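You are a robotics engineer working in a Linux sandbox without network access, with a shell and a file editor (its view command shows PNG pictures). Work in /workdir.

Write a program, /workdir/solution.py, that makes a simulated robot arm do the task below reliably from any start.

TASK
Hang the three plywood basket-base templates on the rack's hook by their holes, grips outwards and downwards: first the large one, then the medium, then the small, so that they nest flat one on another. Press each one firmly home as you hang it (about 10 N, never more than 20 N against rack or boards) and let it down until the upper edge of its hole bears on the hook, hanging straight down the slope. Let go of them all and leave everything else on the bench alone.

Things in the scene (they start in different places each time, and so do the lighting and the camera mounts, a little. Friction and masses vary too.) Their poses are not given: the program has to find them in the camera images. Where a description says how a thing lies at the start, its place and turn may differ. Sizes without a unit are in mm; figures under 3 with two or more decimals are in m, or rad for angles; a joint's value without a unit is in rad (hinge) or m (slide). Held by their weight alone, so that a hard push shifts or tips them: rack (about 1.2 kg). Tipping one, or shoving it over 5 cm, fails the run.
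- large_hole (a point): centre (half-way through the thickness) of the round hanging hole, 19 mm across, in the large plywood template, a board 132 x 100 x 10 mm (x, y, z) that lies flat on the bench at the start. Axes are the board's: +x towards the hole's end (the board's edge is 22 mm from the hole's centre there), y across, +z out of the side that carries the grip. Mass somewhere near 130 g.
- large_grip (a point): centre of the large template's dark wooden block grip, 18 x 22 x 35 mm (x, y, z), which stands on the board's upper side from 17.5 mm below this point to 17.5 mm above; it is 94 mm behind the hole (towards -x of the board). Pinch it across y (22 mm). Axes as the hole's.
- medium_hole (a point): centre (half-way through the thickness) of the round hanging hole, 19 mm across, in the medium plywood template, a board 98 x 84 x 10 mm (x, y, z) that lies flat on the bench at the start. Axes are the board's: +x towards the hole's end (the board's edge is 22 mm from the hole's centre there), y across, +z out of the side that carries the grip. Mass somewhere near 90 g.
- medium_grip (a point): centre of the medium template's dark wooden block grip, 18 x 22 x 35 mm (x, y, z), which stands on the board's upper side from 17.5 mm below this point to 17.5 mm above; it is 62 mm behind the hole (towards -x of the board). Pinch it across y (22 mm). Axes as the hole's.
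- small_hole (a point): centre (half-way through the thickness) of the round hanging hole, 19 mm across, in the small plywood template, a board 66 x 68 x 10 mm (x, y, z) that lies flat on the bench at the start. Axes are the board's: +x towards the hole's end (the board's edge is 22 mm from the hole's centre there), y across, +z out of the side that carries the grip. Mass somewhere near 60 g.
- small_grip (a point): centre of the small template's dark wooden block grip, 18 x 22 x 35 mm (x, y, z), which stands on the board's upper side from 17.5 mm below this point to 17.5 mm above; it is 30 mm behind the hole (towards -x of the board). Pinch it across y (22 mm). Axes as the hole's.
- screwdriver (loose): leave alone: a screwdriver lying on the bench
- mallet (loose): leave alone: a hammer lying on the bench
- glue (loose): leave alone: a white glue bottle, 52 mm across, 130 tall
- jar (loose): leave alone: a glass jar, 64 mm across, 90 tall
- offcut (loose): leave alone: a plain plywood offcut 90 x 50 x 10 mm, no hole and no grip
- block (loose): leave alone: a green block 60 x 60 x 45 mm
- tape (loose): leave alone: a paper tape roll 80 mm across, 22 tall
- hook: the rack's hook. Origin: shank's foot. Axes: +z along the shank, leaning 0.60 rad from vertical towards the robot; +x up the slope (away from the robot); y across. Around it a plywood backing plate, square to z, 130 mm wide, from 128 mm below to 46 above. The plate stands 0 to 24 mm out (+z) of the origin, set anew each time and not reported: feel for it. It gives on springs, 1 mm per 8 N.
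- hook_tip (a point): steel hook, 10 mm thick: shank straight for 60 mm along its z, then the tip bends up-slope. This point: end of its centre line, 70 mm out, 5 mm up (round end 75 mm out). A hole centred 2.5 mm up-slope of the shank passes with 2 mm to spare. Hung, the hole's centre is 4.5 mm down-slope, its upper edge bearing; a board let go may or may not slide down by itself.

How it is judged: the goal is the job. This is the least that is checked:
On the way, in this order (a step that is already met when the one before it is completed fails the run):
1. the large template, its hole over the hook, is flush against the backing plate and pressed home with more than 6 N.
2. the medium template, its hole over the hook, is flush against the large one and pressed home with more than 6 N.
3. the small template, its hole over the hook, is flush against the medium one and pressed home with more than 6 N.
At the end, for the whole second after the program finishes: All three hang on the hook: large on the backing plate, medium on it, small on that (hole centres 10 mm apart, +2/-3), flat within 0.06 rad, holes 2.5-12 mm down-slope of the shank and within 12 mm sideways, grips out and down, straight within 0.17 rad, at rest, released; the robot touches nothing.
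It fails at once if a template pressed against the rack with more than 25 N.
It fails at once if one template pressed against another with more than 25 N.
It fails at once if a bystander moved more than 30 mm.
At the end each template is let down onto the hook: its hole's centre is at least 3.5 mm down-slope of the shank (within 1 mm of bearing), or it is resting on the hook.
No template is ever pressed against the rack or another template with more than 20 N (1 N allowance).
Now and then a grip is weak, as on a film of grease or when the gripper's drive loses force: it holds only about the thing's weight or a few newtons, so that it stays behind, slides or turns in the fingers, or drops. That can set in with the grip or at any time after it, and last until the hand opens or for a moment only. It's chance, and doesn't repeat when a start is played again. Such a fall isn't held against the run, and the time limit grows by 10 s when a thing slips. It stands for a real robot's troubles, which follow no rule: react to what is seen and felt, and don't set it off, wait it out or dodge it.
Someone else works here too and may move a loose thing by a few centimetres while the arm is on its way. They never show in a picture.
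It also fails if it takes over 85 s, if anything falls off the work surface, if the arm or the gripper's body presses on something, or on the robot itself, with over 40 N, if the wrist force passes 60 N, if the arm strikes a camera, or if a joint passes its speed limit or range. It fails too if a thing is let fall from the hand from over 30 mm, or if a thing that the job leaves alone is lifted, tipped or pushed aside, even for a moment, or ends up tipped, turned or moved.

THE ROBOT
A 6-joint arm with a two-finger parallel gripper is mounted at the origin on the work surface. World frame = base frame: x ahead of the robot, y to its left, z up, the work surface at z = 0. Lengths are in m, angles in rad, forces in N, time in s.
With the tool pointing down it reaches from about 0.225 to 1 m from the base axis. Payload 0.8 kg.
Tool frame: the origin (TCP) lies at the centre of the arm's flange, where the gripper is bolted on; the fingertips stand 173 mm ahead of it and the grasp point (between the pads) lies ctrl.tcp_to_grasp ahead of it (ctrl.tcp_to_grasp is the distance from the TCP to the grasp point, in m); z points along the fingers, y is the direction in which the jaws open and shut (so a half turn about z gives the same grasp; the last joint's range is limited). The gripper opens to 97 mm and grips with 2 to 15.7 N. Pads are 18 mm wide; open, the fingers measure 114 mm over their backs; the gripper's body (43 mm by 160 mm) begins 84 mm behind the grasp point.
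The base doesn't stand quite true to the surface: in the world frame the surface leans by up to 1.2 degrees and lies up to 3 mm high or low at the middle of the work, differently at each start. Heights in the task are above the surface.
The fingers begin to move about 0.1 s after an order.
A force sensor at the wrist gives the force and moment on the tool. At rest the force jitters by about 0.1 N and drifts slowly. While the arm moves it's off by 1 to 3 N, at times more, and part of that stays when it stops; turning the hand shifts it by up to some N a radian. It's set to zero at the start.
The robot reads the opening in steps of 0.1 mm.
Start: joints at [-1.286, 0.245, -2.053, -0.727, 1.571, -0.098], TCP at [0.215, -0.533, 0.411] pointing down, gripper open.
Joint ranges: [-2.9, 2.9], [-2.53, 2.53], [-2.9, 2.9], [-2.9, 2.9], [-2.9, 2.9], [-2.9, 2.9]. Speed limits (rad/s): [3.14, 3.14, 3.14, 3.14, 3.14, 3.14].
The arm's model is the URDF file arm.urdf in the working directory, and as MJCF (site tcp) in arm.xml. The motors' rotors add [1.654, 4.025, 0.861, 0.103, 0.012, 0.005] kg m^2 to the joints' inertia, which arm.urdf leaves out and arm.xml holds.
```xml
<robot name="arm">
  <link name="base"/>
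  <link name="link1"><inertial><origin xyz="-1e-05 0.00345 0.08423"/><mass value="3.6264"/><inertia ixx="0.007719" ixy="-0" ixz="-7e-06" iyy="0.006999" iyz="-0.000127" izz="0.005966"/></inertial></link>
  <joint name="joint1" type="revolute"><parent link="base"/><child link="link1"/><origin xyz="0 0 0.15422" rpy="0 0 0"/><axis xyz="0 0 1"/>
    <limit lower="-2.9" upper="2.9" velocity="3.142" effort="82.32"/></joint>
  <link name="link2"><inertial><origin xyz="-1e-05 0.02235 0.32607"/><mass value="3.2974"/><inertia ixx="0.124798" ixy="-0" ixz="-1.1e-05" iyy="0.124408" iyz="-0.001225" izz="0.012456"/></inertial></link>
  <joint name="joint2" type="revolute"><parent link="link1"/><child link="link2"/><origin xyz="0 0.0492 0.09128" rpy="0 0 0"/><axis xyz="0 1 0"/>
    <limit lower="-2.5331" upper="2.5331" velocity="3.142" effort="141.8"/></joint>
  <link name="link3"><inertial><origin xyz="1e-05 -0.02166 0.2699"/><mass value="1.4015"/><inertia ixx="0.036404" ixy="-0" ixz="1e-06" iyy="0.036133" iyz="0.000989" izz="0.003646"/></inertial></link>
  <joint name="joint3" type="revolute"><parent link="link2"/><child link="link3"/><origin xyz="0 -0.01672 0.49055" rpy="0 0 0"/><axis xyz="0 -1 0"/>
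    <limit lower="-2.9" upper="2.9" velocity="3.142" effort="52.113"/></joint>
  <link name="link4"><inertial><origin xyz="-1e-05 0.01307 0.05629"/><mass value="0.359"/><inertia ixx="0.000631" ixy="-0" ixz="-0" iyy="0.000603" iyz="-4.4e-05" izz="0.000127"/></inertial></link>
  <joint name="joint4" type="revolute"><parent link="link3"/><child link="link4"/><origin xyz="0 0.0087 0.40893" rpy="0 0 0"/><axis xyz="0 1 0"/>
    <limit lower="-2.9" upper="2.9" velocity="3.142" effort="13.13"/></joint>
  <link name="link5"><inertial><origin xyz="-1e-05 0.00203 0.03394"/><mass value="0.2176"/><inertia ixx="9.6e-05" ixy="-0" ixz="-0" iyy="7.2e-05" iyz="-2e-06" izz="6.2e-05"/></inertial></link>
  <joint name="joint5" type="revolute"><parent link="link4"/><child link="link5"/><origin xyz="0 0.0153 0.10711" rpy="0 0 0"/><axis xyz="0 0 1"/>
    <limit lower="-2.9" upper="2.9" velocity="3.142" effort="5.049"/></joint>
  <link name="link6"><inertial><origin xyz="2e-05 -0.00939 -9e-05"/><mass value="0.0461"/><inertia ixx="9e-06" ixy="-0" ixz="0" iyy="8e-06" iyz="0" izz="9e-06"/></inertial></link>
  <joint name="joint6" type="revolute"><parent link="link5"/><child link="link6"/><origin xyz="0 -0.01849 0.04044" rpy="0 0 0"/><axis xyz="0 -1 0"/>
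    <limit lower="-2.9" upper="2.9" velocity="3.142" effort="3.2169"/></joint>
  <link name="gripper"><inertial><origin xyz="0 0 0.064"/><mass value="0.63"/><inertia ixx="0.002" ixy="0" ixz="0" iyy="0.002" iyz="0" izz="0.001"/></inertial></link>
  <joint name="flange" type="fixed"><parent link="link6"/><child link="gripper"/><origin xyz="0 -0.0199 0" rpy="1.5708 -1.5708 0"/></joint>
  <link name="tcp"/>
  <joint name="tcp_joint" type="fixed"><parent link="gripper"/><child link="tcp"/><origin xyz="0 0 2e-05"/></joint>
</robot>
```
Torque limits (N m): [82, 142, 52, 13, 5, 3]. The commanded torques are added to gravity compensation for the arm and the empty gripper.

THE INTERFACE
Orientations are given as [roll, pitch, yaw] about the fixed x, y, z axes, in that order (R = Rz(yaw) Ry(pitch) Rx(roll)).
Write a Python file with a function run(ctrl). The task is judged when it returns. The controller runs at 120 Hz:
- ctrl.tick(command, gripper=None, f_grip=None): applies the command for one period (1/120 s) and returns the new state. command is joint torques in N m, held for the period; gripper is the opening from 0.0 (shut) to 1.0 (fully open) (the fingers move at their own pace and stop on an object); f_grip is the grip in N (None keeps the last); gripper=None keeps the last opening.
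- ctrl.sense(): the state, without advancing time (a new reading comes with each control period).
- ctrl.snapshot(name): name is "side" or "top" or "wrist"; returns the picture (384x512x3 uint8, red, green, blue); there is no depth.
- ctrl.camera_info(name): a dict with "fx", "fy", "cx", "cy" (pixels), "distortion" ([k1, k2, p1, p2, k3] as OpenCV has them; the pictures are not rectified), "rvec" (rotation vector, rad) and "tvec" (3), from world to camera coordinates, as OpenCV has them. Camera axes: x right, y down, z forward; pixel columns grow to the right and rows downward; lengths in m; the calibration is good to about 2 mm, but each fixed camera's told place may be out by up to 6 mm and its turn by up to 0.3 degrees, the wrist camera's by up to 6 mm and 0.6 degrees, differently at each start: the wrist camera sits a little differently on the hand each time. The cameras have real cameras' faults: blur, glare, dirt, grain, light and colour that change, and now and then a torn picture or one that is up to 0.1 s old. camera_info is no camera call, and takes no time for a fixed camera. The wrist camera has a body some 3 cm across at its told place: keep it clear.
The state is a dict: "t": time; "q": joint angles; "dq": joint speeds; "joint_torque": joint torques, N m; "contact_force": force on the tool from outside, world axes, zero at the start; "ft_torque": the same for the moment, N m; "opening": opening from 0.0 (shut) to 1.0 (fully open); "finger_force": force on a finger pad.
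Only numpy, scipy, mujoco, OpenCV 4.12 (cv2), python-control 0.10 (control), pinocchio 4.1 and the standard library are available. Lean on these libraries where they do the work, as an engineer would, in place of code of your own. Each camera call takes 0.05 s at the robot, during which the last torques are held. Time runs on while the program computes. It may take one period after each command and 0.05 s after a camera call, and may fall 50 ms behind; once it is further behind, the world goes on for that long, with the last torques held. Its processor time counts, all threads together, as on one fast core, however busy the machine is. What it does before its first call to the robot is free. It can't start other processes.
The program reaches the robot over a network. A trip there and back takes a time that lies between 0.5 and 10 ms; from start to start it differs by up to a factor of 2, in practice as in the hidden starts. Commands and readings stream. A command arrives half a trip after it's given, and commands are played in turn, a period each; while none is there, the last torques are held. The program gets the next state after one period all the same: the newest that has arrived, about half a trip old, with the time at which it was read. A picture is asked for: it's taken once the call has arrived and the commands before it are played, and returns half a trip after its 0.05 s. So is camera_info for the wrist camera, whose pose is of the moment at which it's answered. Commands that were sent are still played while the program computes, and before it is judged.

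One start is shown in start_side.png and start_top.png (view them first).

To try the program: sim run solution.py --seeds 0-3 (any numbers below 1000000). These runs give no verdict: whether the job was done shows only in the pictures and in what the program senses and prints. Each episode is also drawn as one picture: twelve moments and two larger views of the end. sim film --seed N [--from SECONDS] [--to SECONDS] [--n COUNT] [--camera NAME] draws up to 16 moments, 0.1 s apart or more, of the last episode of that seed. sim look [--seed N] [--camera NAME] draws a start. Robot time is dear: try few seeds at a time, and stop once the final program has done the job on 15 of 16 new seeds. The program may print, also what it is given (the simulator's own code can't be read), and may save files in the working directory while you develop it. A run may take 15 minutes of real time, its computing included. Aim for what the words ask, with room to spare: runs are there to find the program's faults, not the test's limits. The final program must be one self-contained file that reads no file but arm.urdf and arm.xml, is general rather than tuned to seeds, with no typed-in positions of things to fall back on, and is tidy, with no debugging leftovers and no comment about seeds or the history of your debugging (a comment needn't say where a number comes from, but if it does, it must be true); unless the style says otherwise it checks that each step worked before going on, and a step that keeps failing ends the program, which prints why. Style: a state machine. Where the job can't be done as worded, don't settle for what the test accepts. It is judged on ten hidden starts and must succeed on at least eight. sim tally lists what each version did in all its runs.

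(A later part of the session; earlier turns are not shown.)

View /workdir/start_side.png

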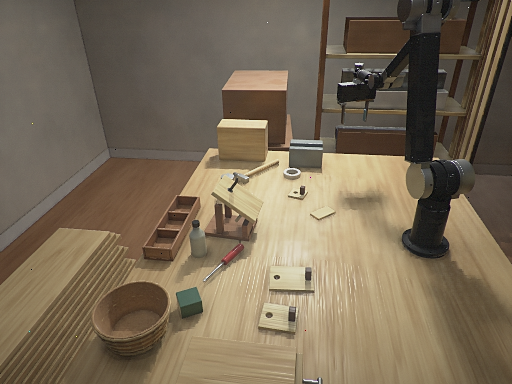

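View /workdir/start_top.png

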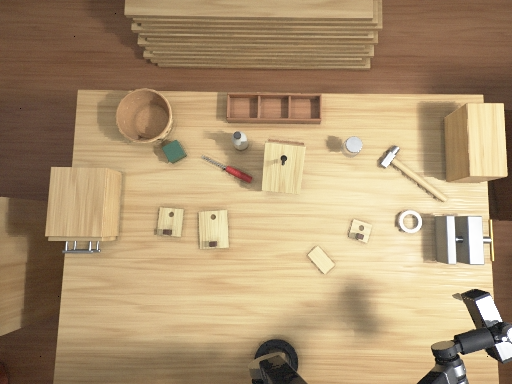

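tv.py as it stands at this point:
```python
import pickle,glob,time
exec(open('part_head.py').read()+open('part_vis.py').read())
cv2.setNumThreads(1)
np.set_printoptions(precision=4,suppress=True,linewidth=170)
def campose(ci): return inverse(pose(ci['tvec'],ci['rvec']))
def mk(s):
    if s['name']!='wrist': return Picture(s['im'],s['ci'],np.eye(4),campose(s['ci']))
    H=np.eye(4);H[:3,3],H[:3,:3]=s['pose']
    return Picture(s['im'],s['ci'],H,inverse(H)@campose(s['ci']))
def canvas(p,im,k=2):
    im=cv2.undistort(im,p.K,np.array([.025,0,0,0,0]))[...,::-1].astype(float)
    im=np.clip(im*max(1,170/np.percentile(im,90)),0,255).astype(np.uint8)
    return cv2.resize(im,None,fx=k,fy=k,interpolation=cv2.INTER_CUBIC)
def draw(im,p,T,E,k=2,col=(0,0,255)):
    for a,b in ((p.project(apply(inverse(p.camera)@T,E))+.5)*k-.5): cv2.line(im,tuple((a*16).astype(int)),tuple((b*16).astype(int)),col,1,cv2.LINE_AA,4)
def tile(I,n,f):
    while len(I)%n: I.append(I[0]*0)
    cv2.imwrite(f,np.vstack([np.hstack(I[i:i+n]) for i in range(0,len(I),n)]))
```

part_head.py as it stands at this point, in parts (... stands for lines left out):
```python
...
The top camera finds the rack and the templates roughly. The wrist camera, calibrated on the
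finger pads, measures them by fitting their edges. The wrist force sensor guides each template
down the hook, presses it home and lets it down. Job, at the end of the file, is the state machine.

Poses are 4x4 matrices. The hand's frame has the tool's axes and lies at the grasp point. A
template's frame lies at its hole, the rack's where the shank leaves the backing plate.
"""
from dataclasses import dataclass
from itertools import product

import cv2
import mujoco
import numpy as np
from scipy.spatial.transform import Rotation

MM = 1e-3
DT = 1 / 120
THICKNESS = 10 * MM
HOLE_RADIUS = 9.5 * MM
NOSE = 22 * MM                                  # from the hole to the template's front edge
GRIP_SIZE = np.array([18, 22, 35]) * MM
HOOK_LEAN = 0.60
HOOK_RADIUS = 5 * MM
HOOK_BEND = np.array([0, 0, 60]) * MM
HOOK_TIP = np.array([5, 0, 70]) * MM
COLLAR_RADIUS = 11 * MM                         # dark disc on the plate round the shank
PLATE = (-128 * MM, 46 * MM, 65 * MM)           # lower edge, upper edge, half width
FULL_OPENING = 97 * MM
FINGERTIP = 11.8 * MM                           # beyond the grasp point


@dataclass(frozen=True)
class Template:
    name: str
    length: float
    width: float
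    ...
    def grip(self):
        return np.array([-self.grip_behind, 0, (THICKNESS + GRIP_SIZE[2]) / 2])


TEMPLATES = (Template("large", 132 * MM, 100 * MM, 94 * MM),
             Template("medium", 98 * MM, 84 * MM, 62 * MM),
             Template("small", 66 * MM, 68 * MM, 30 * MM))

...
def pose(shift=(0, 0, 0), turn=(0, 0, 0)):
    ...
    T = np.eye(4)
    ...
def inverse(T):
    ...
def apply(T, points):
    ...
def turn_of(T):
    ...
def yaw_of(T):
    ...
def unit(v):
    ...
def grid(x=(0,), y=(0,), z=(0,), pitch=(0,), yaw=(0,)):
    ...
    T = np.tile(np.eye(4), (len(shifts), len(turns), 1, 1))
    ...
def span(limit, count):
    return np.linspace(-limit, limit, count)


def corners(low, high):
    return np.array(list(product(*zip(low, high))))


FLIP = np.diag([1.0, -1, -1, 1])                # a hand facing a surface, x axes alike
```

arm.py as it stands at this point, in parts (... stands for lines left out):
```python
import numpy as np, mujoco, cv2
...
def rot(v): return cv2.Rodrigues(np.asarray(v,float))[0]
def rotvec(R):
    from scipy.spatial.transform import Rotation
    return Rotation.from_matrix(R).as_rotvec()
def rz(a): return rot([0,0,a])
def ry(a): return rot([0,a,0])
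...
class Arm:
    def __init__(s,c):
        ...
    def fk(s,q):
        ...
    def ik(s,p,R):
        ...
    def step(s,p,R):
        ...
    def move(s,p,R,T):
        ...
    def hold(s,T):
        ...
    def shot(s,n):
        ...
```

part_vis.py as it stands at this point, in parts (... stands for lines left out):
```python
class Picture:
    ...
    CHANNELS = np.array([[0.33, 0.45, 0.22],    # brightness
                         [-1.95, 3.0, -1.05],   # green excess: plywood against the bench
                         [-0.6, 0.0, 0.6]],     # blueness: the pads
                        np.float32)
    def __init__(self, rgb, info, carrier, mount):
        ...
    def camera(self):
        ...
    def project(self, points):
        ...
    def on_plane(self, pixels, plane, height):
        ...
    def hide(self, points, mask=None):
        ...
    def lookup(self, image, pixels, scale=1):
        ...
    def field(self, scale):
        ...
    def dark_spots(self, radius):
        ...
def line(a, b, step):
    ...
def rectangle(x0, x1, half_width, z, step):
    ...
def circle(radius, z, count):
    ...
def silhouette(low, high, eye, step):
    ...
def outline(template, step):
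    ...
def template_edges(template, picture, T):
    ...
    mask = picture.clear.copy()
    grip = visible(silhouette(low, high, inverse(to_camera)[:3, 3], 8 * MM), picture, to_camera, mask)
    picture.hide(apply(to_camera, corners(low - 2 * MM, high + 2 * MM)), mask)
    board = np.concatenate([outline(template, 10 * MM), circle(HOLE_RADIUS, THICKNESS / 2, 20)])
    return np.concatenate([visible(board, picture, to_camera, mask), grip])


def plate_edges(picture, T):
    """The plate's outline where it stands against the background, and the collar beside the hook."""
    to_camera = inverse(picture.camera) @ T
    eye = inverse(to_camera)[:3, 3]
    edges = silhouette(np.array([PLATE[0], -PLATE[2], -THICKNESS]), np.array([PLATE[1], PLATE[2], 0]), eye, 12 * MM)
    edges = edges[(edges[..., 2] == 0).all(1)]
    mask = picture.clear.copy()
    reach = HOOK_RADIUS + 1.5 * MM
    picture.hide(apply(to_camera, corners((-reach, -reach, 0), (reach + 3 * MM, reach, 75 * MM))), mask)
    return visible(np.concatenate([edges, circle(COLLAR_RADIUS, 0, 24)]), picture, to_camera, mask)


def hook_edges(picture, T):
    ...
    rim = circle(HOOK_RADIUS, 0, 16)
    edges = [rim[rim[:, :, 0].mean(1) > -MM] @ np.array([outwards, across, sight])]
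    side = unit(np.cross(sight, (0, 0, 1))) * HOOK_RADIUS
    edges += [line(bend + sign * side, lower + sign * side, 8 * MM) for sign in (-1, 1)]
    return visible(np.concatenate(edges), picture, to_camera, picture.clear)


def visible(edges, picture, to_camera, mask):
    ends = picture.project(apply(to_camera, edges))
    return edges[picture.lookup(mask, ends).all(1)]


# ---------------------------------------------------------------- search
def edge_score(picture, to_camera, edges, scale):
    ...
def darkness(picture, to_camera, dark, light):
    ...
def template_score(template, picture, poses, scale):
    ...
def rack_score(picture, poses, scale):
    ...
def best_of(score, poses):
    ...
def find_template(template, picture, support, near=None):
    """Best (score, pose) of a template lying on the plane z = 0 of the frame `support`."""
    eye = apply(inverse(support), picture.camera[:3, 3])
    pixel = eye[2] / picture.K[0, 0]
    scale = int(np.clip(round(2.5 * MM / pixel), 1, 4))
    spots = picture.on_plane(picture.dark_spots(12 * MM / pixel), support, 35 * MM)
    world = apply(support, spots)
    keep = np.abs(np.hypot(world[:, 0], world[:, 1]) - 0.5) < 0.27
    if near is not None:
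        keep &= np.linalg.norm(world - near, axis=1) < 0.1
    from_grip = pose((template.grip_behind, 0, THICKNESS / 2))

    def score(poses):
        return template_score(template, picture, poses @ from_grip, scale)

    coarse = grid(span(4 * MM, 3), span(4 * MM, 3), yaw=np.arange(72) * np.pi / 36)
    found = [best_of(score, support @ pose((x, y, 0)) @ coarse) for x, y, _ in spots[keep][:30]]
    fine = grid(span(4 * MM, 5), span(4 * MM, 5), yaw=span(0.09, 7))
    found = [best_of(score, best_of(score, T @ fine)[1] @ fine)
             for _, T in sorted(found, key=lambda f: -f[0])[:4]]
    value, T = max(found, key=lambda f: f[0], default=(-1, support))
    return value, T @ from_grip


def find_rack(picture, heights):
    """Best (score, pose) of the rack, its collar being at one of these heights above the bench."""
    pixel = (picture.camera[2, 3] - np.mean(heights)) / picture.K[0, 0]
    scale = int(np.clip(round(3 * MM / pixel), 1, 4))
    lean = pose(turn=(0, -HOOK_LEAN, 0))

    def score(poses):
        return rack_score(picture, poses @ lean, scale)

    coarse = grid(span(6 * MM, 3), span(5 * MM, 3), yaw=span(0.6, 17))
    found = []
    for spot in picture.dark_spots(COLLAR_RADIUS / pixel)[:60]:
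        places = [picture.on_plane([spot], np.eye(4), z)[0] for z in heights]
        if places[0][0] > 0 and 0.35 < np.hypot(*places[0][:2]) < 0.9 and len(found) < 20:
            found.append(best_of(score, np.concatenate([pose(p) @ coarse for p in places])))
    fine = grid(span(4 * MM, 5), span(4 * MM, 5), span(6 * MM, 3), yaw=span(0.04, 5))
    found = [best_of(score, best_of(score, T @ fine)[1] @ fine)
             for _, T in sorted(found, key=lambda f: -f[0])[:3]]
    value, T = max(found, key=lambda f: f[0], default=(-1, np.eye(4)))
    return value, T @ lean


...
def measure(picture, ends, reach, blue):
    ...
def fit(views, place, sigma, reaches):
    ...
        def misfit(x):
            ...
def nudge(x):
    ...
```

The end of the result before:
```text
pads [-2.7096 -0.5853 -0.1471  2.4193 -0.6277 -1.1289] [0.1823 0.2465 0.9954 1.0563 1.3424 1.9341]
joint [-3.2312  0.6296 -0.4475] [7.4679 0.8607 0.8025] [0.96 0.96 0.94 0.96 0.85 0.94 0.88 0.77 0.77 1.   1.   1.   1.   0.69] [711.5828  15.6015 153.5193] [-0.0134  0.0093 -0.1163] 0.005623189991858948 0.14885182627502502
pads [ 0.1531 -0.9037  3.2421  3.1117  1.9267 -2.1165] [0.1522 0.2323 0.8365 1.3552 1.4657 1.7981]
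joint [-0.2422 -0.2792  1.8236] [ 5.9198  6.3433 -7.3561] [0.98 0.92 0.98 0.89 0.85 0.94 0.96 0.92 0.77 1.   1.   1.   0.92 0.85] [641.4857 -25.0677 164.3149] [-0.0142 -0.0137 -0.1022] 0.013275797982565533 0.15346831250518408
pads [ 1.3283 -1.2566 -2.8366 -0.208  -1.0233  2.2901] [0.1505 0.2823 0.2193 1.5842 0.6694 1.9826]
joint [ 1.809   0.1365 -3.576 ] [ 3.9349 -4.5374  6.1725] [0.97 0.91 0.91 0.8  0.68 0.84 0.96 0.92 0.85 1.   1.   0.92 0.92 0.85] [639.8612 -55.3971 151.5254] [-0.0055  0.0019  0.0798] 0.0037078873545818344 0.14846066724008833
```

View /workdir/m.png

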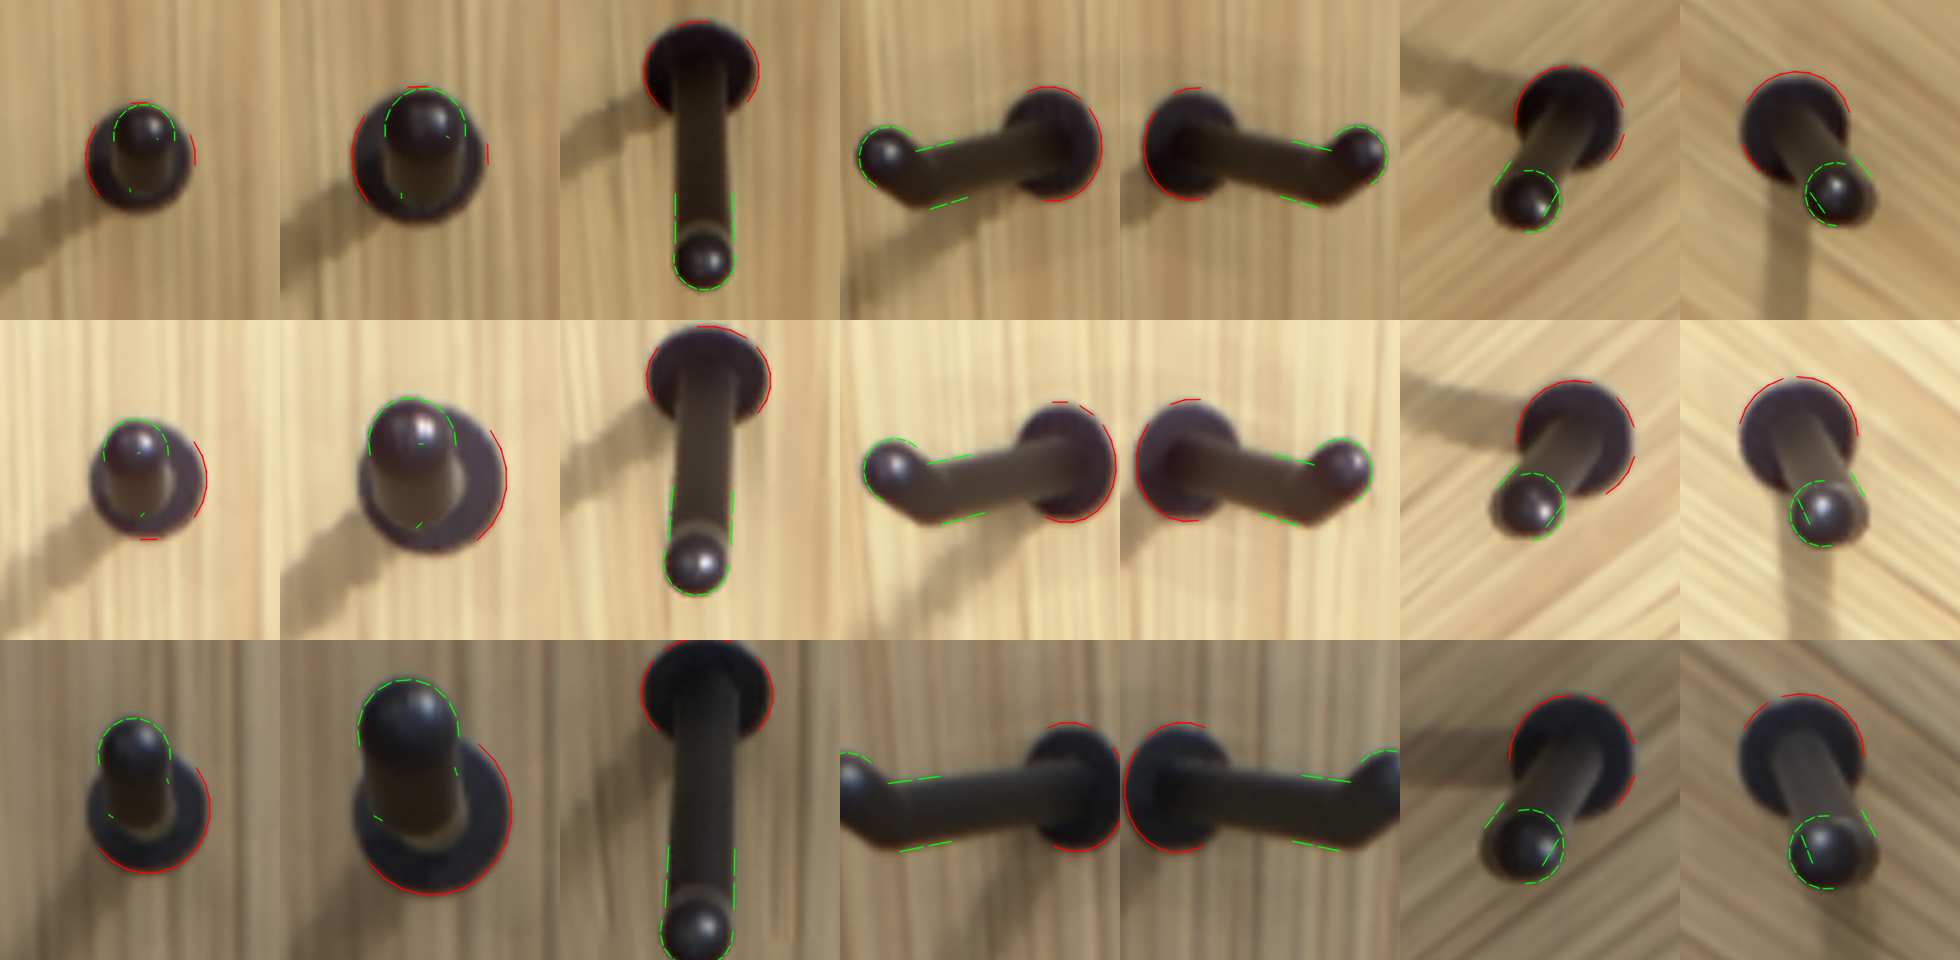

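```bash
cd /workdir; python - <<'E'
s=open('part_head.py').read()
s=s.replace("FINGERTIP = 11.8 * MM                           # beyond the grasp point\n","""PAD = np.array([[-8.35, 0, -40.7], [8.35, 2.8, 8.3]]) * MM  # blue facing; y counts from its face
FINGER = np.array([[-11, -2, -80], [11, 12, 14]]) * MM      # envelope of a finger, likewise

GRIP_FORCE = 15.7
PRESS_FORCE = 10.5
APPROACH_OPENING = 60 * MM
THREADING_OFFSET = 2.5 * MM                     # of the hole, up-slope of the shank
HUNG_OFFSET = HOOK_RADIUS - HOLE_RADIUS
MAX_SETBACKS = 6                                # per template
""")
s=s.replace("FLIP = np.diag([1.0, -1, -1, 1])                # a hand facing a surface, x axes alike\n","""def shifted(T, shift):
    \"\"\"T moved along the world's axes.\"\"\"
    return pose(shift) @ T


FLIP = np.diag([1.0, -1, -1, 1])                # a hand facing a surface, x axes alike
LEAN = pose(turn=(0, -HOOK_LEAN, 0))
BENCH = np.eye(4)
""")
s=s.replace("from dataclasses import dataclass\nfrom itertools import product\n","from collections import deque\nfrom dataclasses import dataclass\nfrom itertools import product\n")
s=s.replace("from scipy.spatial","from scipy.interpolate import BPoly\nfrom scipy.spatial")
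s=s.replace("""(THICKNESS + GRIP_SIZE[2]) / 2])
""","""(THICKNESS + GRIP_SIZE[2]) / 2])

    @property
    def grasp(self):
        \"\"\"The hand's pose on the template.\"\"\"
        return pose(self.grip - (0, 0, 2 * MM)) @ FLIP
""")
open('part_head.py','w').write(s)
s=open('part_vis.py').read()
s=s.replace("    lean = pose(turn=(0, -HOOK_LEAN, 0))\n","").replace("@ lean","@ LEAN").replace("picture.on_plane([spot], np.eye(4), z)","picture.on_plane([spot], BENCH, z)").replace("default=(-1, np.eye(4))","default=(-1, BENCH)")
s=s.replace("spots[keep][:30]","spots[keep][:40]")
s=s.replace('''def visible(edges''','''def finger_boxes(box, opening):
    """A box given from a pad's face, as (low, high) on either finger in the hand's frame."""
    right = box + (0, opening / 2, 0)
    return right, np.sort(right * (1, -1, 1), axis=0)


def pad_edges(mount, opening):
    return np.concatenate([silhouette(*box, mount[:3, 3], 4 * MM) for box in finger_boxes(PAD, opening)])


def hide_hook(picture, rack, mask=None):
    reach = HOOK_RADIUS + 1.5 * MM
    hook = corners((-reach, -reach, 0), (reach + 3 * MM, reach, 75 * MM))
    picture.hide(apply(inverse(picture.camera) @ rack, hook), mask)


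def visible(edges''')
s=s.replace('''    reach = HOOK_RADIUS + 1.5 * MM
    picture.hide(apply(to_camera, corners((-reach, -reach, 0), (reach + 3 * MM, reach, 75 * MM))), mask)
    return visible(np.concatenate([edges, circle(COLLAR_RADIUS, 0, 24)]), picture, to_camera, mask)''','''    if bare:
        hide_hook(picture, T, mask)
        edges = np.concatenate([edges, circle(COLLAR_RADIUS, 0, 24)])
    return visible(edges, picture, to_camera, mask)''').replace("def plate_edges(picture, T):","def plate_edges(picture, T, bare):").replace("and the collar beside the hook.","and a bare plate's collar.")
s+='''
def fit_mount(picture, opening):
    """The wrist camera's pose on the hand from the pads in its picture, and the share of edges that fit."""
    told = picture.mount
    trials = grid(span(8 * MM, 17), span(8 * MM, 17), span(6 * MM, 7)) @ told
    blue = cv2.GaussianBlur(picture.colour[..., 2].copy(), (0, 0), 1.5)
    edge = np.sqrt(np.hypot(cv2.Sobel(blue, -1, 1, 0), cv2.Sobel(blue, -1, 0, 1)))
    pixels = picture.project(apply(inverse(trials), pad_edges(told, opening).mean(1)))
    mount = trials[picture.lookup(edge, pixels).mean(1).argmax()]
    x, (share,) = fit([(picture, pad_edges(mount, opening), True)], lambda x: [inverse(mount @ nudge(x))],
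                      [3 * MM] * 3 + [0.006] * 3, (5, 3, 2))
    return mount @ nudge(x), share


def fit_template(template, picture, T, sigma):
    """Refine a template's pose, turning it about its grip. Returns the pose and the share of edges that fit."""
    edges = template_edges(template, picture, T)
    if len(edges) < 20:
        return T, 0.0
    pivot, view = pose(template.grip), inverse(picture.camera)

    def moved(x):
        return T @ pivot @ nudge(x) @ inverse(pivot)

    x, (share,) = fit([(picture, edges, False)], lambda x: [view @ moved(x)], sigma, (6, 4, 2, 2))
    return moved(x), share


def fit_held(template, picture, held):
    """The template's pose in the hand, where it may have slid or pivoted between the pads."""
    pivot = pose(template.grip)

    def score(poses):
        return template_score(template, picture, picture.carrier @ poses @ inverse(pivot), 3)

    nominal = inverse(template.grasp) @ pivot
    anywhere = nominal @ grid(span(9 * MM, 7), z=np.arange(-24, 5, 4) * MM, pitch=np.arange(-0.2, 1.4, 0.05))
    value, T = best_of(score, anywhere)
    value, T = best_of(score, T @ grid(span(3 * MM, 5), span(2 * MM, 3), span(3 * MM, 5), span(0.04, 5)))
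    if score(held @ pivot @ grid(y=span(2 * MM, 3)))[0:3].max() > value - 0.15:
        T = held @ pivot
    T, share = fit_template(template, picture, picture.carrier @ T @ inverse(pivot),
                            (2 * MM, 1.5 * MM, 2 * MM, 0.008, 0.03, 0.015))
    return inverse(picture.carrier) @ T, share


def fit_rack(pictures, rack, opening, bare):
    """Fit the rack, how far its plate stands out and the camera's mount to several wrist pictures.

    Returns these three and the least share of the plate's or the hook's edges that fit.
    """
    mount, level = pictures[0].mount, rack @ inverse(LEAN)
    level = pose(level[:3, 3], (0, 0, yaw_of(level)))

    def tip(out):
        return pose(HOOK_TIP - (0, 0, out))

    def plates(x):
        return [inverse(p.carrier @ mount @ nudge(x[6:])) @ level @ nudge(x) @ LEAN for p in pictures]

    def pads(x):
        return [inverse(mount @ nudge(x[6:]))] * len(pictures)

    sigma = [10 * MM] * 3 + [0.012, 0.012, 0.1] + [3 * MM] * 3 + [0.006] * 3 + [5 * MM]
    pad_views = [(p, pad_edges(mount, opening), True) for p in pictures]
    plate_views = [(p, plate_edges(p, rack, bare), False) for p in pictures]
    x, _ = fit(plate_views + pad_views, lambda x: plates(x) + pads(x), sigma, (8, 4, 2))
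    level, mount = level @ nudge(x), mount @ nudge(x[6:])
    rack = level @ LEAN
    for picture in pictures:
        picture.mount = mount

    outs = np.arange(-2, 27) * MM
    out = outs[np.argmax(sum(edge_score(p, inverse(p.camera) @ rack @ tip(0) @ grid(z=-outs),
                                        hook_edges(p, rack @ tip(0)), 1) for p in pictures))]
    plate_views = [(p, plate_edges(p, rack, bare), False) for p in pictures]
    hook_views = [(p, hook_edges(p, rack @ tip(out)), False) for p in pictures]
    x, shares = fit(plate_views + hook_views + pad_views,
                    lambda x: plates(x) + [T @ tip(out + x[12]) for T in plates(x)] + pads(x), sigma, (3, 2, 2))
    share = np.reshape(shares, (3, -1))[:2].mean(1).min()
    return level @ nudge(x) @ LEAN, out + x[12], mount @ nudge(x[6:]), share

'''
s=s.replace("[0:3].max()",".max()")
open('part_vis.py','w').write(s)
E
cat > part_arm.py <<'E'

# ---------------------------------------------------------------- the arm

class Failure(Exception):
    """The job cannot go on."""


class Bump(Exception):
    """A guarded move met something."""


class Dropped(Exception):
    """The fingers closed on nothing while they should hold a template."""


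class Arm:
    """Computed-torque tracking of the hand's pose, with friction compensation."""

    COULOMB = np.array([4.6, 9.8, 3.6, 0.83, 0.31, 0.23])
    VISCOUS = np.array([4.3, 8.7, 2.4, 0.36, 0.29, 0.18])
    BREAKAWAY_SPEED = np.array([0.004, 0.004, 0.006, 0.012, 0.02, 0.03])
    KP, KD, INTEGRAL_RATE = 600.0, 38.0, 3.3
    WRIST_KP = np.diag([0, 0, 0, 0, 10.0, 8.0])
    WRIST_KD = np.array([0, 0, 0, 0, 0.15, 0.05])
    MAX_TORQUE = np.array([82, 142, 52, 13, 5, 3])
    MAX_SPEED = 2.7

    def __init__(self, ctrl):
        self.model = mujoco.MjModel.from_xml_path("arm.xml")
        self.model.opt.gravity[:] = 0
        self.data = mujoco.MjData(self.model)
        self.ctrl = ctrl
        self.state = ctrl.sense()
        self.q, self.dq = np.array(self.state["q"]), np.zeros(6)
        self.goal = self.hand
        self.integral = np.zeros(6)
        self.forces = deque([np.zeros(3)], maxlen=12)
        self.zero = np.zeros(3)
        self.jaws, self.grip_force = FULL_OPENING, GRIP_FORCE
        self.holding = False

    def kinematics(self, q):
        self.data.qpos[:] = q
        mujoco.mj_kinematics(self.model, self.data)
        T = np.eye(4)
        T[:3, :3] = self.data.site_xmat[0].reshape(3, 3)
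        T[:3, 3] = self.data.site_xpos[0] + T[:3, 2] * self.ctrl.tcp_to_grasp
        return T

    def solve(self, goal):
        """Joint angles for a pose close to the last one."""
        q, jacobian = self.q.copy(), np.zeros((6, 6))
        for _ in range(2):
            T = self.kinematics(q)
            mujoco.mj_comPos(self.model, self.data)
            mujoco.mj_jac(self.model, self.data, jacobian[:3], jacobian[3:], T[:3, 3].copy(), self.model.nbody - 1)
            turn = np.cross(T[:3, :3].T, goal[:3, :3].T).sum(0) / 2
            q += np.linalg.solve(jacobian, np.r_[goal[:3, 3] - T[:3, 3], turn])
        return q

    @property
    def hand(self):
        return self.kinematics(self.state["q"])

    @property
    def opening(self):
        return self.state["opening"] * FULL_OPENING

    @property
    def force(self):
        return np.mean(list(self.forces)[-4:], axis=0) - self.zero

    def tare(self):
        self.hold(0.1)
        self.zero = np.mean(self.forces, axis=0)

    def send(self, torque):
        self.state = self.ctrl.tick(np.clip(torque, -self.MAX_TORQUE, self.MAX_TORQUE),
                                    gripper=self.jaws / FULL_OPENING, f_grip=self.grip_force)
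        self.forces.append(np.array(self.state["contact_force"]))

    def step(self, goal):
        """One control period towards `goal`."""
        q = self.solve(goal)
        dq = (q - self.q) / DT
        if np.any(np.abs(q) > self.model.jnt_range[:, 1] - 0.03) or np.abs(dq).max() > self.MAX_SPEED:
            raise Failure("a move is beyond the joints' range or speed")
        ddq = (dq - self.dq) / DT
        error = self.q - self.dq * DT - self.state["q"]
        rate_error = self.dq - ddq * DT / 2 - self.state["dq"]
        self.q, self.dq, self.goal = q, dq, goal

        self.data.qpos[:], self.data.qvel[:] = self.state["q"], dq
        mujoco.mj_forward(self.model, self.data)
        inertia = np.zeros((6, 6))
        mujoco.mj_fullM(self.model, self.data, inertia)
        stiffness = self.KP * inertia + self.WRIST_KP
        self.integral = np.clip(self.integral + np.diag(stiffness) * error * self.INTEGRAL_RATE * DT,
                                -self.COULOMB / 2, self.COULOMB / 2)
        sliding = np.tanh((dq + 12 * error + 0.25 * rate_error) / self.BREAKAWAY_SPEED)
        self.send(inertia @ (ddq + self.KD * rate_error) + stiffness @ error + self.WRIST_KD * rate_error
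                  + self.integral + self.data.qfrc_bias + self.VISCOUS * dq + 0.85 * self.COULOMB * sliding)

    def check_hold(self):
        if self.holding and self.opening < GRIP_SIZE[1] - 6 * MM:
            self.holding = False
            self.brake()
            raise Dropped

    def hold(self, duration):
        for _ in range(round(duration / DT)):
            self.step(self.goal)

    def brake(self):
        """Slow down along the present joint motion."""
        count = int(np.abs(self.dq).max() / (8 * DT))
        for dq in np.linspace(self.dq, np.zeros(6), count + 2)[1:]:
            self.step(self.kinematics(self.q + dq * DT))

    def rest(self):
        """Leave the arm to its joints' friction, which holds it while the program looks and computes."""
        self.send(np.zeros(6))

    def move(self, *poses, pace=1.0, limit=12.0):
        """Go to the last pose along the Bezier curve that the others shape, stopping at a bump."""
        start = self.goal
        knots = np.array([np.r_[T[:3, 3], turn_of(T @ inverse(start))] for T in (start, *poses)])
        legs = np.diff(knots, axis=0)
        length, angle = (np.linalg.norm(part, axis=1).sum() for part in (legs[:, :3], legs[:, 3:]))
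        duration = max(0.2 + 1.55 * np.sqrt(length), 0.2 + 0.7 * np.sqrt(angle), 1.1 * angle) / pace
        u = np.linspace(0, 1, int(duration / DT) + 1)[1:]
        path = BPoly(knots[:, None], [0, 1])(u ** 3 * (10 - 15 * u + 6 * u ** 2))
        before = self.force
        for point in path:
            T = pose(turn=point[3:]) @ start
            T[:3, 3] = point[:3]
            self.step(T)
            self.check_hold()
            if np.linalg.norm(self.force - before) > limit:
                push = unit(self.force - before)
                self.brake()
                self.move(shifted(self.hand, 4 * MM * push), limit=np.inf)
                raise Bump

    def set_jaws(self, opening, timeout=1.5):
        """Open or shut the fingers and wait until they have stopped."""
        self.jaws = opening
        self.hold(0.15)
        for _ in range(round(timeout / 0.05)):
            before = self.opening
            self.hold(0.05)
            if abs(self.opening - before) < 0.25 * MM:
                break

E
cat > part_job.py <<'E'

# ---------------------------------------------------------------- the job

class Job:
    """The state machine. Each state is a method that returns the next one, or None at the end."""

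    LYING = (8 * MM, 8 * MM, 6 * MM, 0.012, 0.012, 0.1)     # how far a pose on a surface may be out
    PROPPED = (8 * MM, 8 * MM, 15 * MM, 0.15, 0.15, 0.1)
    GOOD_SCORE = 0.75
    GOOD_SHARE = 0.6

    def __init__(self, ctrl):
        self.ctrl = ctrl
        self.arm = Arm(ctrl)
        self.mount = inverse(self.arm.hand) @ self.told_pose(ctrl.camera_info("wrist"))
        self.lenses = {name: ctrl.camera_info(name) for name in ("top", "wrist")}
        self.rack = None
        self.plate_out = 0.0
        self.places = {}        # where each template was last seen
        self.hung = 0           # how many are done
        self.setbacks = 0
        self.support = BENCH    # what the present template lies on
        self.spot = None        # where it was taken from the bench
        self.held = None        # its pose in the hand
        self.pressed = False

    def run(self):
        state = self.calibrate
        while state is not None:
            try:
                state = state()
            except Dropped:
                self.places[self.template] = self.in_world
                state = self.setback("it dropped from the fingers", self.search)
            except Bump:
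                state = self.setback(f"the hand met something in '{state.__name__}'",
                                     self.set_down if self.arm.holding else self.search)

    def report(self, text):
        print(f"{self.arm.state['t']:5.1f} s  {text}")

    def setback(self, why, then):
        self.setbacks += 1
        self.report(f"{self.template.name}: {why}")
        if self.setbacks > MAX_SETBACKS:
            raise Failure(f"too many setbacks with the {self.template.name} template, the last: {why}")
        return then

    # ---- where things are

    @property
    def template(self):
        return TEMPLATES[self.hung]

    @property
    def stack(self):
        """The surface on the rack that the present template is to lie on."""
        return self.rack @ pose((0, 0, self.hung * THICKNESS))

    @property
    def seat(self):
        """The present template's pose when flush, with its hole centred on the shank."""
        return self.stack @ pose((0, 0, THICKNESS / 2))

    @property
    def clear_height(self):
        """How far out of its seat the template just clears the hook's end."""
        return HOOK_TIP[2] + HOOK_RADIUS - self.plate_out - self.hung * THICKNESS

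    @property
    def in_world(self):
        return self.arm.hand @ self.held

    def from_seat(self, T):
        """A template pose as (shift, tilt, yaw) from its seat."""
        T = inverse(self.seat) @ T
        return T[:3, 3], np.arccos(min(T[2, 2], 1.0)), yaw_of(T)

    def on_hook(self, T):
        shift = self.from_seat(T)[0]
        return np.hypot(*shift[:2]) < HOLE_RADIUS and shift[2] < self.clear_height - HOOK_RADIUS

    def hand_for(self, shift):
        """The hand's pose that holds the template square to the rack at this shift from its seat."""
        return self.seat @ pose(shift) @ inverse(self.held)

    # ---- looking

    @staticmethod
    def told_pose(info):
        return inverse(pose(info["tvec"], info["rvec"]))

    def look(self, name="wrist"):
        self.arm.hold(0.12)     # a picture may be 0.1 s old
        self.arm.rest()
        rgb, info = self.ctrl.snapshot(name), self.lenses[name]
        if name != "wrist":
            return Picture(rgb, info, np.eye(4), self.told_pose(info))
        picture = Picture(rgb, info, self.arm.hand, self.mount)
        for box in finger_boxes(FINGER, self.arm.opening):
            picture.hide(apply(inverse(self.mount), corners(*box)))
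        picture.hide(apply(inverse(self.mount), corners((-0.03, -0.08, -0.09), (0.03, 0.08, -0.065))))
        return picture

    def rack_view(self, x, y, z):
        """The hand's pose that faces the plate with the camera at (x, y, z) of the rack."""
        return self.rack @ pose((x, y, z)) @ FLIP @ pose(-self.mount[:3, 3])

    def see_template(self, support, near=None, tries=2):
        """The present template's pose on a surface, from the wrist camera, or None."""
        for _ in range(tries):
            picture = self.look()
            if support is not BENCH:
                hide_hook(picture, self.rack)
            score, T = find_template(self.template, picture, support, near)
            if score < self.GOOD_SCORE:
                continue
            for sigma in (self.LYING, self.PROPPED):
                fitted, share = fit_template(self.template, picture, T, sigma)
                if share > self.GOOD_SHARE:
                    return fitted
        return None

    def see_held(self):
        """Update the template's pose in the hand. Returns how far its hole moved, inf if it is not seen."""
        for _ in range(3):
            picture = self.look()
            self.arm.check_hold()
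            held, share = fit_held(self.template, picture, self.held)
            if share > self.GOOD_SHARE:
                moved, self.held = np.linalg.norm(held[:3, 3] - self.held[:3, 3]), held
                return moved
        return np.inf

    def grasp_error(self):
        """(shift of the grip, nose-down pitch) of the held template from the intended grasp."""
        pivot = pose(self.template.grip)
        error = inverse(pivot) @ self.template.grasp @ self.held @ pivot
        return error[:3, 3], turn_of(error)[1]

    # ---- moving

    def travel(self, goal, pace=1.0):
        """Go to a pose along an arch that clears the rack and the things on the bench."""
        start = self.arm.goal
        if np.linalg.norm(goal[:3, 3] - start[:3, 3]) < 0.1:
            self.arm.move(goal, pace=pace)
            return
        height = max(start[2, 3], goal[2, 3], self.rack[2, 3] + 0.1)
        self.arm.move(*(shifted(T, (0, 0, height - T[2, 3])) for T in (start, goal)), goal, pace=pace)

    def comply(self, speed, done, timeout, give=(1, 1, 0)):
        """Move the hand in the rack's axes at speed(force), giving way to forces along `give`.

        Returns whether done(shift from the seat, force) came true in time.
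        """
        arm, axes, to_seat = self.arm, self.rack[:3, :3], inverse(self.seat)
        velocity = np.zeros(3)
        for _ in range(round(timeout / DT)):
            force = arm.force @ axes
            if done((to_seat @ self.in_world)[:3, 3], force):
                arm.brake()
                return True
            excess = np.clip(force - np.clip(force, -1.5, 1.5), -8, 8)
            wanted = np.array(speed(force)) + 1.5 * MM * excess * give
            velocity += np.clip(wanted - velocity, -0.6 * DT, 0.6 * DT)
            arm.step(shifted(arm.goal, axes @ velocity * DT))
            arm.check_hold()
        arm.brake()
        return False

    def let_go(self):
        """Open the fingers and draw them off the grip."""
        self.arm.holding, self.arm.grip_force = False, GRIP_FORCE
        self.arm.set_jaws(APPROACH_OPENING, timeout=0.2)
        self.arm.move(self.arm.goal @ pose((0, 0, -45 * MM)))

    # ---- states: getting to know the scene

    def calibrate(self):
        """Find the wrist camera's true place on the hand."""
        for _ in range(4):
            mount, share = fit_mount(self.look(), self.arm.opening)
            if share > 0.5:
                self.mount = mount
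                return self.survey
        raise Failure("the wrist camera does not show the finger pads")

    def survey(self):
        """Find the rack and the templates roughly, from above."""
        for _ in range(4):
            picture = self.look("top")
            score, rack = find_rack(picture, np.arange(0.08, 0.27, 0.03))
            if score > self.GOOD_SCORE:
                self.rack = rack
                break
        else:
            raise Failure("the top camera does not show the rack")
        for template in TEMPLATES:
            score, T = find_template(template, picture, BENCH)
            if score > self.GOOD_SCORE:
                self.places[template] = T
        return self.measure_rack

    def measure_rack(self):
        """Measure the plate and the hook from three places."""
        self.arm.jaws = FULL_OPENING
        self.travel(self.rack_view(0, 0, 0.34))
        pictures = [self.look()]
        score, rack = find_rack(pictures[0], self.rack[2, 3] + span(0.06, 9))
        if score < self.GOOD_SCORE:
            return self.setback("the wrist camera does not show the rack", self.measure_rack)
        self.rack = rack
        for view in ((-0.015, -0.05, 0.27), (-0.015, 0.05, 0.26)):
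            self.arm.move(self.rack_view(*view))
            pictures.append(self.look())
        rack, out, mount, share = fit_rack(pictures, self.rack, self.arm.opening, bare=self.hung == 0)
        if share < self.GOOD_SHARE:
            return self.setback("the rack's edges do not fit", self.measure_rack)
        self.rack, self.plate_out, self.mount = rack, out, mount
        return self.locate if self.template in self.places else self.search

    def search(self):
        """Look for the template where it was last seen, on the rack, and all over the bench."""
        self.arm.holding, self.pressed = False, False
        self.arm.jaws, self.arm.grip_force = FULL_OPENING, GRIP_FORCE
        self.arm.move(self.arm.goal @ pose((0, 0, -60 * MM)), limit=25)
        bearing = np.arctan2(self.rack[1, 3], self.rack[0, 3])
        views = [(self.rack_view(-0.01, 0, 0.3), self.stack)]
        views += [(pose(turn=(0, 0, bearing + turn)) @ pose((0.47, 0, 0.27)) @ FLIP, BENCH)
                  for turn in (0, 0.4, 0.8, -0.3, -0.65)]
        while views:
            nearest = np.argmin([np.linalg.norm(T[:2, 3] - self.arm.goal[:2, 3]) for T, _ in views])
            view, support = views.pop(nearest)
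            self.travel(view)
            T = self.see_template(support, tries=1)
            if T is not None:
                self.places[self.template], self.support = T, support
                return self.locate
        self.places.pop(self.template, None)
        self.setbacks += 2
        return self.setback("it is nowhere to be seen lying grip up", self.search)

    # ---- states: picking up

    def locate(self):
        """Measure the template from straight above."""
        place = self.places[self.template]
        self.arm.jaws = FULL_OPENING
        self.travel(place @ pose((-0.06, 0, 0.125)) @ FLIP)
        T = self.see_template(self.support, apply(place, self.template.grip))
        if T is None:
            return self.setback("it is not where it was seen", self.search)
        self.places[self.template] = T
        return self.approach

    def approach(self):
        """Hover just above the grip and see that the template is still there."""
        place = self.places[self.template]
        self.arm.jaws = APPROACH_OPENING
        self.arm.move(place @ self.template.grasp @ pose((0, 0, -45 * MM)))
        T = self.see_template(self.support, apply(place, self.template.grip))
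        if T is None:
            return self.setback("it is out of sight under the hand", self.locate)
        self.places[self.template] = T
        if np.linalg.norm(apply(T, self.template.grip) - apply(place, self.template.grip)) > 6 * MM:
            return self.setback("it has been moved", self.approach)
        return self.grasp

    def grasp(self):
        """Pinch the grip and check how it sits in the fingers."""
        arm, goal = self.arm, self.places[self.template] @ self.template.grasp
        above = goal @ pose((0, 0, -45 * MM))
        try:
            arm.move(goal @ pose((0, 0, -25 * MM)), goal, pace=0.7, limit=7)
        except Bump:
            arm.move(above, limit=25)
            return self.setback("the fingers met something", self.locate)
        arm.set_jaws(0)
        self.held = inverse(self.template.grasp)
        if abs(arm.opening - GRIP_SIZE[1]) < 2.5 * MM and self.see_held() < 5 * MM:
            arm.holding = True
            if self.support is BENCH:
                self.spot = self.in_world
            return self.reseat if self.on_hook(self.in_world) else self.lift
        self.let_go()
        return self.setback("the grip is not squarely between the pads", self.locate)

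    def lift(self):
        """Raise the template a little and see that it came along."""
        self.arm.move(self.arm.goal @ pose((0, 0, -22 * MM)))
        if self.see_held() > 3 * MM:
            return self.setback("it slipped when lifted", self.put_back)
        return self.carry

    def put_back(self):
        """Lower the template to where it just lay and let go of it."""
        try:
            self.arm.move(self.arm.goal @ pose((0, 0, 21 * MM)), pace=0.6, limit=6)
        except Bump:
            pass
        self.let_go()
        return self.approach

    # ---- states: hanging

    def carry(self):
        """Bring the hole in front of the hook and see that the template still sits right."""
        goal = self.hand_for((THREADING_OFFSET, 0, self.clear_height + 12 * MM))
        beyond = goal @ pose((0, 0, -30 * MM))
        up = goal.copy()
        up[:2, 3] = self.arm.goal[:2, 3]
        up[2, 3] += (beyond[:3, 3] - up[:3, 3]) @ self.rack[:3, 2] / self.rack[2, 2]
        up[2, 3] = max(up[2, 3], self.arm.goal[2, 3] + 0.1)
        self.arm.move(up, beyond, goal, pace=0.85)
        return self.aim

    def aim(self):
        """Line the hole up with the hook by how the template sits in the hand now."""
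        moved = self.see_held()
        shift, pitch = self.grasp_error()
        if moved == np.inf or abs(pitch) > 0.2 or np.linalg.norm(shift) > 10 * MM:
            return self.setback("it slipped in the fingers", self.set_down)
        self.arm.move(self.hand_for((THREADING_OFFSET, 0, self.clear_height + 6 * MM)))
        if moved > 3 * MM:
            return self.setback("it shifted in the fingers", self.aim)
        return self.thread

    def thread(self):
        """Pass the hole down the hook, giving way to it, until just short of the seat."""
        def speed(force):
            return 0, 0, -30 * MM * np.clip(min(1.25 - force[2] / 5, 1.5 - np.hypot(*force[:2]) / 5), -0.2, 1)

        self.arm.tare()
        if self.comply(speed, lambda shift, _: shift[2] < 5 * MM, timeout=4.5):
            return self.press
        self.see_held()
        if self.on_hook(self.in_world) and self.from_seat(self.in_world)[0][2] < 15 * MM:
            return self.press
        return self.setback("it does not pass down the hook", self.withdraw)

    def reseat(self):
        """Square up a template that was gripped on the hook."""
        self.arm.move(self.hand_for((0, 0, 5 * MM)), pace=0.5)
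        self.arm.tare()
        return self.press

    def press(self):
        """Feel for the seat, press the template home and see that it lies flush."""
        recent = deque(maxlen=round(0.35 / DT))

        def firm(shift, force):
            recent.append(force[2])
            return len(recent) == recent.maxlen and min(recent) > PRESS_FORCE - 1.5 or shift[2] < -12 * MM

        self.comply(lambda force: (0, 0, -1.1 * MM * (PRESS_FORCE - force[2])), firm, timeout=4)
        force = np.mean(recent)
        self.comply(lambda force: (0, 0, -5 * MM * np.clip(1 - force[2] / 1.5, -1, 1)),
                    lambda _, force: force[2] < 2.5, timeout=1)
        seen = self.see_held() < np.inf
        shift, tilt, _ = self.from_seat(self.in_world)
        self.pressed = force > PRESS_FORCE - 2 and abs(shift[2]) < 4 * MM and tilt < 0.06
        if self.pressed:
            self.report(f"{self.template.name}: pressed home with {force:.1f} N")
            return self.let_down
        if not seen or self.on_hook(self.in_world):
            return self.release
        return self.setback("it is not on the hook", self.withdraw)

    def let_down(self):
        """Slide the template down the slope until the edge of its hole bears on the hook."""
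        recent = deque(maxlen=round(0.15 / DT))
        resting = self.arm.force @ self.rack[:3, 0]

        def bearing(shift, force):
            recent.append(force[0] - resting > 3 and shift[0] < HUNG_OFFSET + 2 * MM)
            return all(recent) or shift[0] < HUNG_OFFSET - 5 * MM

        def speed(force):
            return -10 * MM * np.clip(1 - (force[0] - resting) / 5, -0.5, 1), 0, 0.8 * MM * (force[2] - 1)

        self.comply(speed, bearing, timeout=3, give=(0, 1, 0))
        if all(recent):
            self.comply(lambda force: (3 * MM, 0, 0), lambda _, force: force[0] - resting < 2, timeout=0.3)
        elif self.see_held() < np.inf and not self.on_hook(self.in_world):
            return self.setback("it does not bear on the hook", self.withdraw)
        return self.release

    def release(self):
        self.places[self.template], self.support = self.in_world, self.stack
        self.let_go()
        return self.verify

    def verify(self):
        """See that the template hangs flat and straight on the hook."""
        self.arm.jaws = FULL_OPENING
        view = self.rack_view(-0.01, 0, 0.27)
        self.arm.move(self.arm.goal @ pose((0, 0, -40 * MM)), view)
        T = self.see_template(self.stack, apply(self.seat, self.template.grip), tries=3)
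        if T is None:
            return self.setback("it is not seen on the rack", self.search)
        self.places[self.template] = T
        shift, tilt, yaw = self.from_seat(T)
        let_down = shift[0] < -2.5 * MM and np.hypot(*shift[:2]) < 7 * MM
        if not (self.pressed and let_down and abs(shift[2]) < 5 * MM and tilt < 0.06 and abs(yaw) < 0.1):
            return self.setback("it does not hang as it should", self.approach)
        self.report(f"{self.template.name}: hangs {-shift[0] / MM:.1f} mm down-slope, "
                    f"{shift[1] / MM:.1f} mm sideways, turned {yaw:.2f} rad")
        if self.hung == len(TEMPLATES) - 1:
            return None
        self.hung, self.setbacks, self.support, self.pressed = self.hung + 1, 0, BENCH, False
        return self.locate if self.template in self.places else self.search

    # ---- states: starting over with a template

    def withdraw(self):
        """Draw the template back off the hook, put it down and measure the rack again."""
        self.pressed = False
        if not self.comply(lambda force: (0, 0, 40 * MM * np.clip(1 + force[2] / 6, 0, 1)),
                           lambda shift, _: shift[2] > self.clear_height + 12 * MM, timeout=5):
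            return self.setback("it is stuck on the hook", self.thread)
        self.see_held()
        self.set_down()
        return self.measure_rack

    def set_down(self):
        """Lay the template back on the bench, nose first if it has pivoted in the fingers."""
        arm, nose = self.arm, pose((NOSE, 0, -THICKNESS / 2))
        level = self.spot @ self.template.grasp
        arm.move(arm.goal @ pose((0, 0, -40 * MM)), limit=25)
        self.travel(shifted(level, (0, 0, 0.04 + self.template.length * 0.8)))
        self.see_held()
        pitch = self.grasp_error()[1]
        pivot = (inverse(self.held))[:3, 3]
        arc = []
        for angle in np.linspace(pitch, 0, 5):
            T = level.copy()
            T[:3, 3] = apply(self.spot @ nose @ pose(turn=(0, max(angle, 0), 0)) @ inverse(nose), pivot)
            arc.append(T)
        try:
            arm.move(shifted(arc[0], (0, 0, 8 * MM)), pace=0.8, limit=8)
            arm.move(arc[0], limit=8)
            arm.grip_force = GRIP_FORCE / 3
            arm.move(*arc[1:], pace=0.6, limit=10)
        except Bump:
            self.report(f"{self.template.name}: touched down early")
        self.places[self.template], self.support = self.spot, BENCH
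        self.let_go()
        return self.locate


def run(ctrl):
    job = Job(ctrl)
    try:
        job.run()
        job.report("all three templates hang on the hook")
    except Failure as why:
        job.report(f"stopped: {why}")
    job.arm.brake()
    job.arm.rest()
E
cat > harness.py <<'E'


# ===== development harness (not part of the solution)
import pickle, zlib, traceback
_LOG, _SH, _EV = [], [], []
_run = run
_J = []
def _wrap():
    send = Arm.send
    def s2(self, tq):
        send(self, tq); s = self.state
        _LOG.append(np.concatenate([[s['t']], s['q'], self.q, s['contact_force'], s['ft_torque'], [s['opening'], s['finger_force']], self.zero]))
    Arm.send = s2
    init = Picture.__init__
    def i2(self, rgb, info, carrier, mount):
        init(self, rgb, info, carrier, mount); j = _J[0]
        _SH.append(dict(rgb=rgb, info=info, carrier=carrier, mount=mount, t=j.arm.state['t'], op=j.arm.opening, k=j.hung, state=_EV[-1][1], res=[], rack=j.rack, held=j.held))
    Picture.__init__ = i2
    for n in 'calibrate survey measure_rack search locate approach grasp lift put_back carry aim thread reseat press let_down release verify withdraw set_down'.split():
        def mk(n, f):
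            def g(self):
                if not _J: _J.append(self)
                _EV.append((self.arm.state['t'], n, self.hung, self.rack, self.held, self.plate_out)); return f(self)
            g.__name__ = n
            return g
        if hasattr(Job, n): setattr(Job, n, mk(n, getattr(Job, n)))
    for n in 'find_template find_rack fit_template fit_held fit_rack fit_mount'.split():
        def mk(n, f):
            def g(*a, **k):
                r = f(*a, **k); _SH[-1]['res'].append((n, r)); return r
            return g
        globals()[n] = mk(n, globals()[n])
_wrap()
#EXTRA
def run(ctrl):
    key = zlib.crc32(np.array(ctrl.camera_info('top')['tvec']).tobytes()) % 100000
    print('key', key)
    try: _run(_proxy(ctrl) if '_proxy' in globals() else ctrl)
    except Exception: print(traceback.format_exc())
    pickle.dump((_LOG, _SH, _EV), open(f'd/r_{key}.pk', 'wb'))
E
cat > build.sh <<'E'
cat part_head.py part_vis.py part_arm.py part_job.py > solution.py; cat solution.py harness.py > dev.py
E
cat > show.py <<'E'
import sys,pickle,matplotlib.pyplot as plt
from solution import *
from tv import canvas,draw,tile
np.set_printoptions(precision=1,suppress=True,linewidth=170)
class C:
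    tcp_to_grasp=.1612
    def sense(s): return dict(q=np.zeros(6))
A=Arm(C())
def load(k):
    L,S,E=pickle.load(open(f'd/r_{k}.pk','rb')); return np.array(L),S,E
def pic(s):
    p=Picture(s['rgb'],s['info'],s['carrier'],s['mount'])
    if s['state']!='survey':
        for box in finger_boxes(FINGER,s['op']): p.hide(apply(inverse(p.mount),corners(*box)))
        p.hide(apply(inverse(p.mount), corners((-0.03, -0.08, -0.09), (0.03, 0.08, -0.065))))
    return p
if __name__=='__main__':
    L,S,E=load(sys.argv[1]); t0,t1=(map(float,sys.argv[2:4]) if len(sys.argv)>2 else (0,200))
    print(' '.join(f'{e[1]}@{e[0]:.1f}' for e in E)); I=[]
    for s in S:
        if not t0<=s['t']<=t1: continue
        p=pic(s); im=canvas(p,s['rgb'],1); tp=TEMPLATES[s['k']]; o=''; T=None
        for n,r in s['res']:
            if n.startswith('find'): o+=f' {n} {r[0]:.2f}'
            if n=='fit_template': T=r[0]; o+=f' fit {r[1]:.2f} {T[:3,3]*1e3}'
            if n=='fit_held': e=tp.grasp@r[0]; o+=f' held {e[:3,3]*1e3} {turn_of(e)*1e3}'
            if n=='fit_rack': o+=f' rack {r[0][:3,3]*1e3} {turn_of(r[0]@inverse(LEAN))*1e3} out {r[1]*1e3:.1f} share {r[3]:.2f} dm {(r[2]-s["mount"])[:3,3]*1e3}'; p.mount=r[2]; draw(im,p,r[0],plate_edges(p,r[0],1),1)
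        if T is not None: draw(im,p,T,template_edges(tp,p,T),1)
        cv2.putText(im,f"{s['t']:.1f} {s['state']}",(5,375),0,.7,(255,255,255),2); I.append(im); print(f"{s['t']:.1f} {s['state']}{o}")
    tile(I[2:22] if t0==0 else I[:20],4,'m.png')
    W=[(e,next(x for x in E[i+1:]+[(L[-1,0],'verify')] if x[1] in('verify','search','set_down'))) for i,e in enumerate(E) if e[1] in('thread','reseat')][:4]
    if W:
      f,ax=plt.subplots(3,len(W),figsize=(20,11),squeeze=False)
      for i,(e,e2) in enumerate(W):
        l=L[(L[:,0]>=e[0])&(L[:,0]<=e2[0]-.4)]; seat=e[3]@pose((0,0,.005+.01*e[2])); t=l[:,0]
        for c,ls in((1,'-'),(7,':')):
            P=np.array([(inverse(seat)@A.kinematics(q)@e[4])[:3,3] for q in l[:,c:c+6]])*1e3
            ax[0,i].set_prop_cycle(None);ax[0,i].plot(t,P,ls); 
        ax[0,i].set_ylim(-8,10); ax[1,i].plot(t,(l[:,13:16]-l[:,21:24])@seat[:3,:3]); ax[2,i].plot(t,l[:,19]*97,t,l[:,20])
        for a in ax[:,i]:
            a.grid()
            for x in E:
                if t[0]<x[0]<t[-1]: a.axvline(x[0],c='k',lw=.5)
      plt.tight_layout();plt.savefig('p.png',dpi=85)
E
sh build.sh; sim run dev.py --seeds 0
```

```text
seed 0: ran (38.54 s, 0.65 s of it while the program computed)
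  peaks (forces smoothed over 0.04 s; joint_speed as a share of its limit): {'wrist_N': 9.62, 'joint_speed': 0.83}
  printed:
    key 85997
     14.3 s  large: pressed home with 10.0 N
     17.2 s  large: hangs 3.7 mm down-slope, 0.8 mm sideways, turned 0.01 rad
     26.5 s  medium: pressed home with 10.1 N
     29.5 s  medium: hangs 3.3 mm down-slope, 0.4 mm sideways, turned -0.00 rad
     35.7 s  small: it shifted in the fingers
     35.9 s  small: it slipped in the fingers
     36.9 s  stopped: a move is beyond the joints' range or speed
seed 0 drawn, picture: /workdir/pics/film_27_0.png
1 run
```

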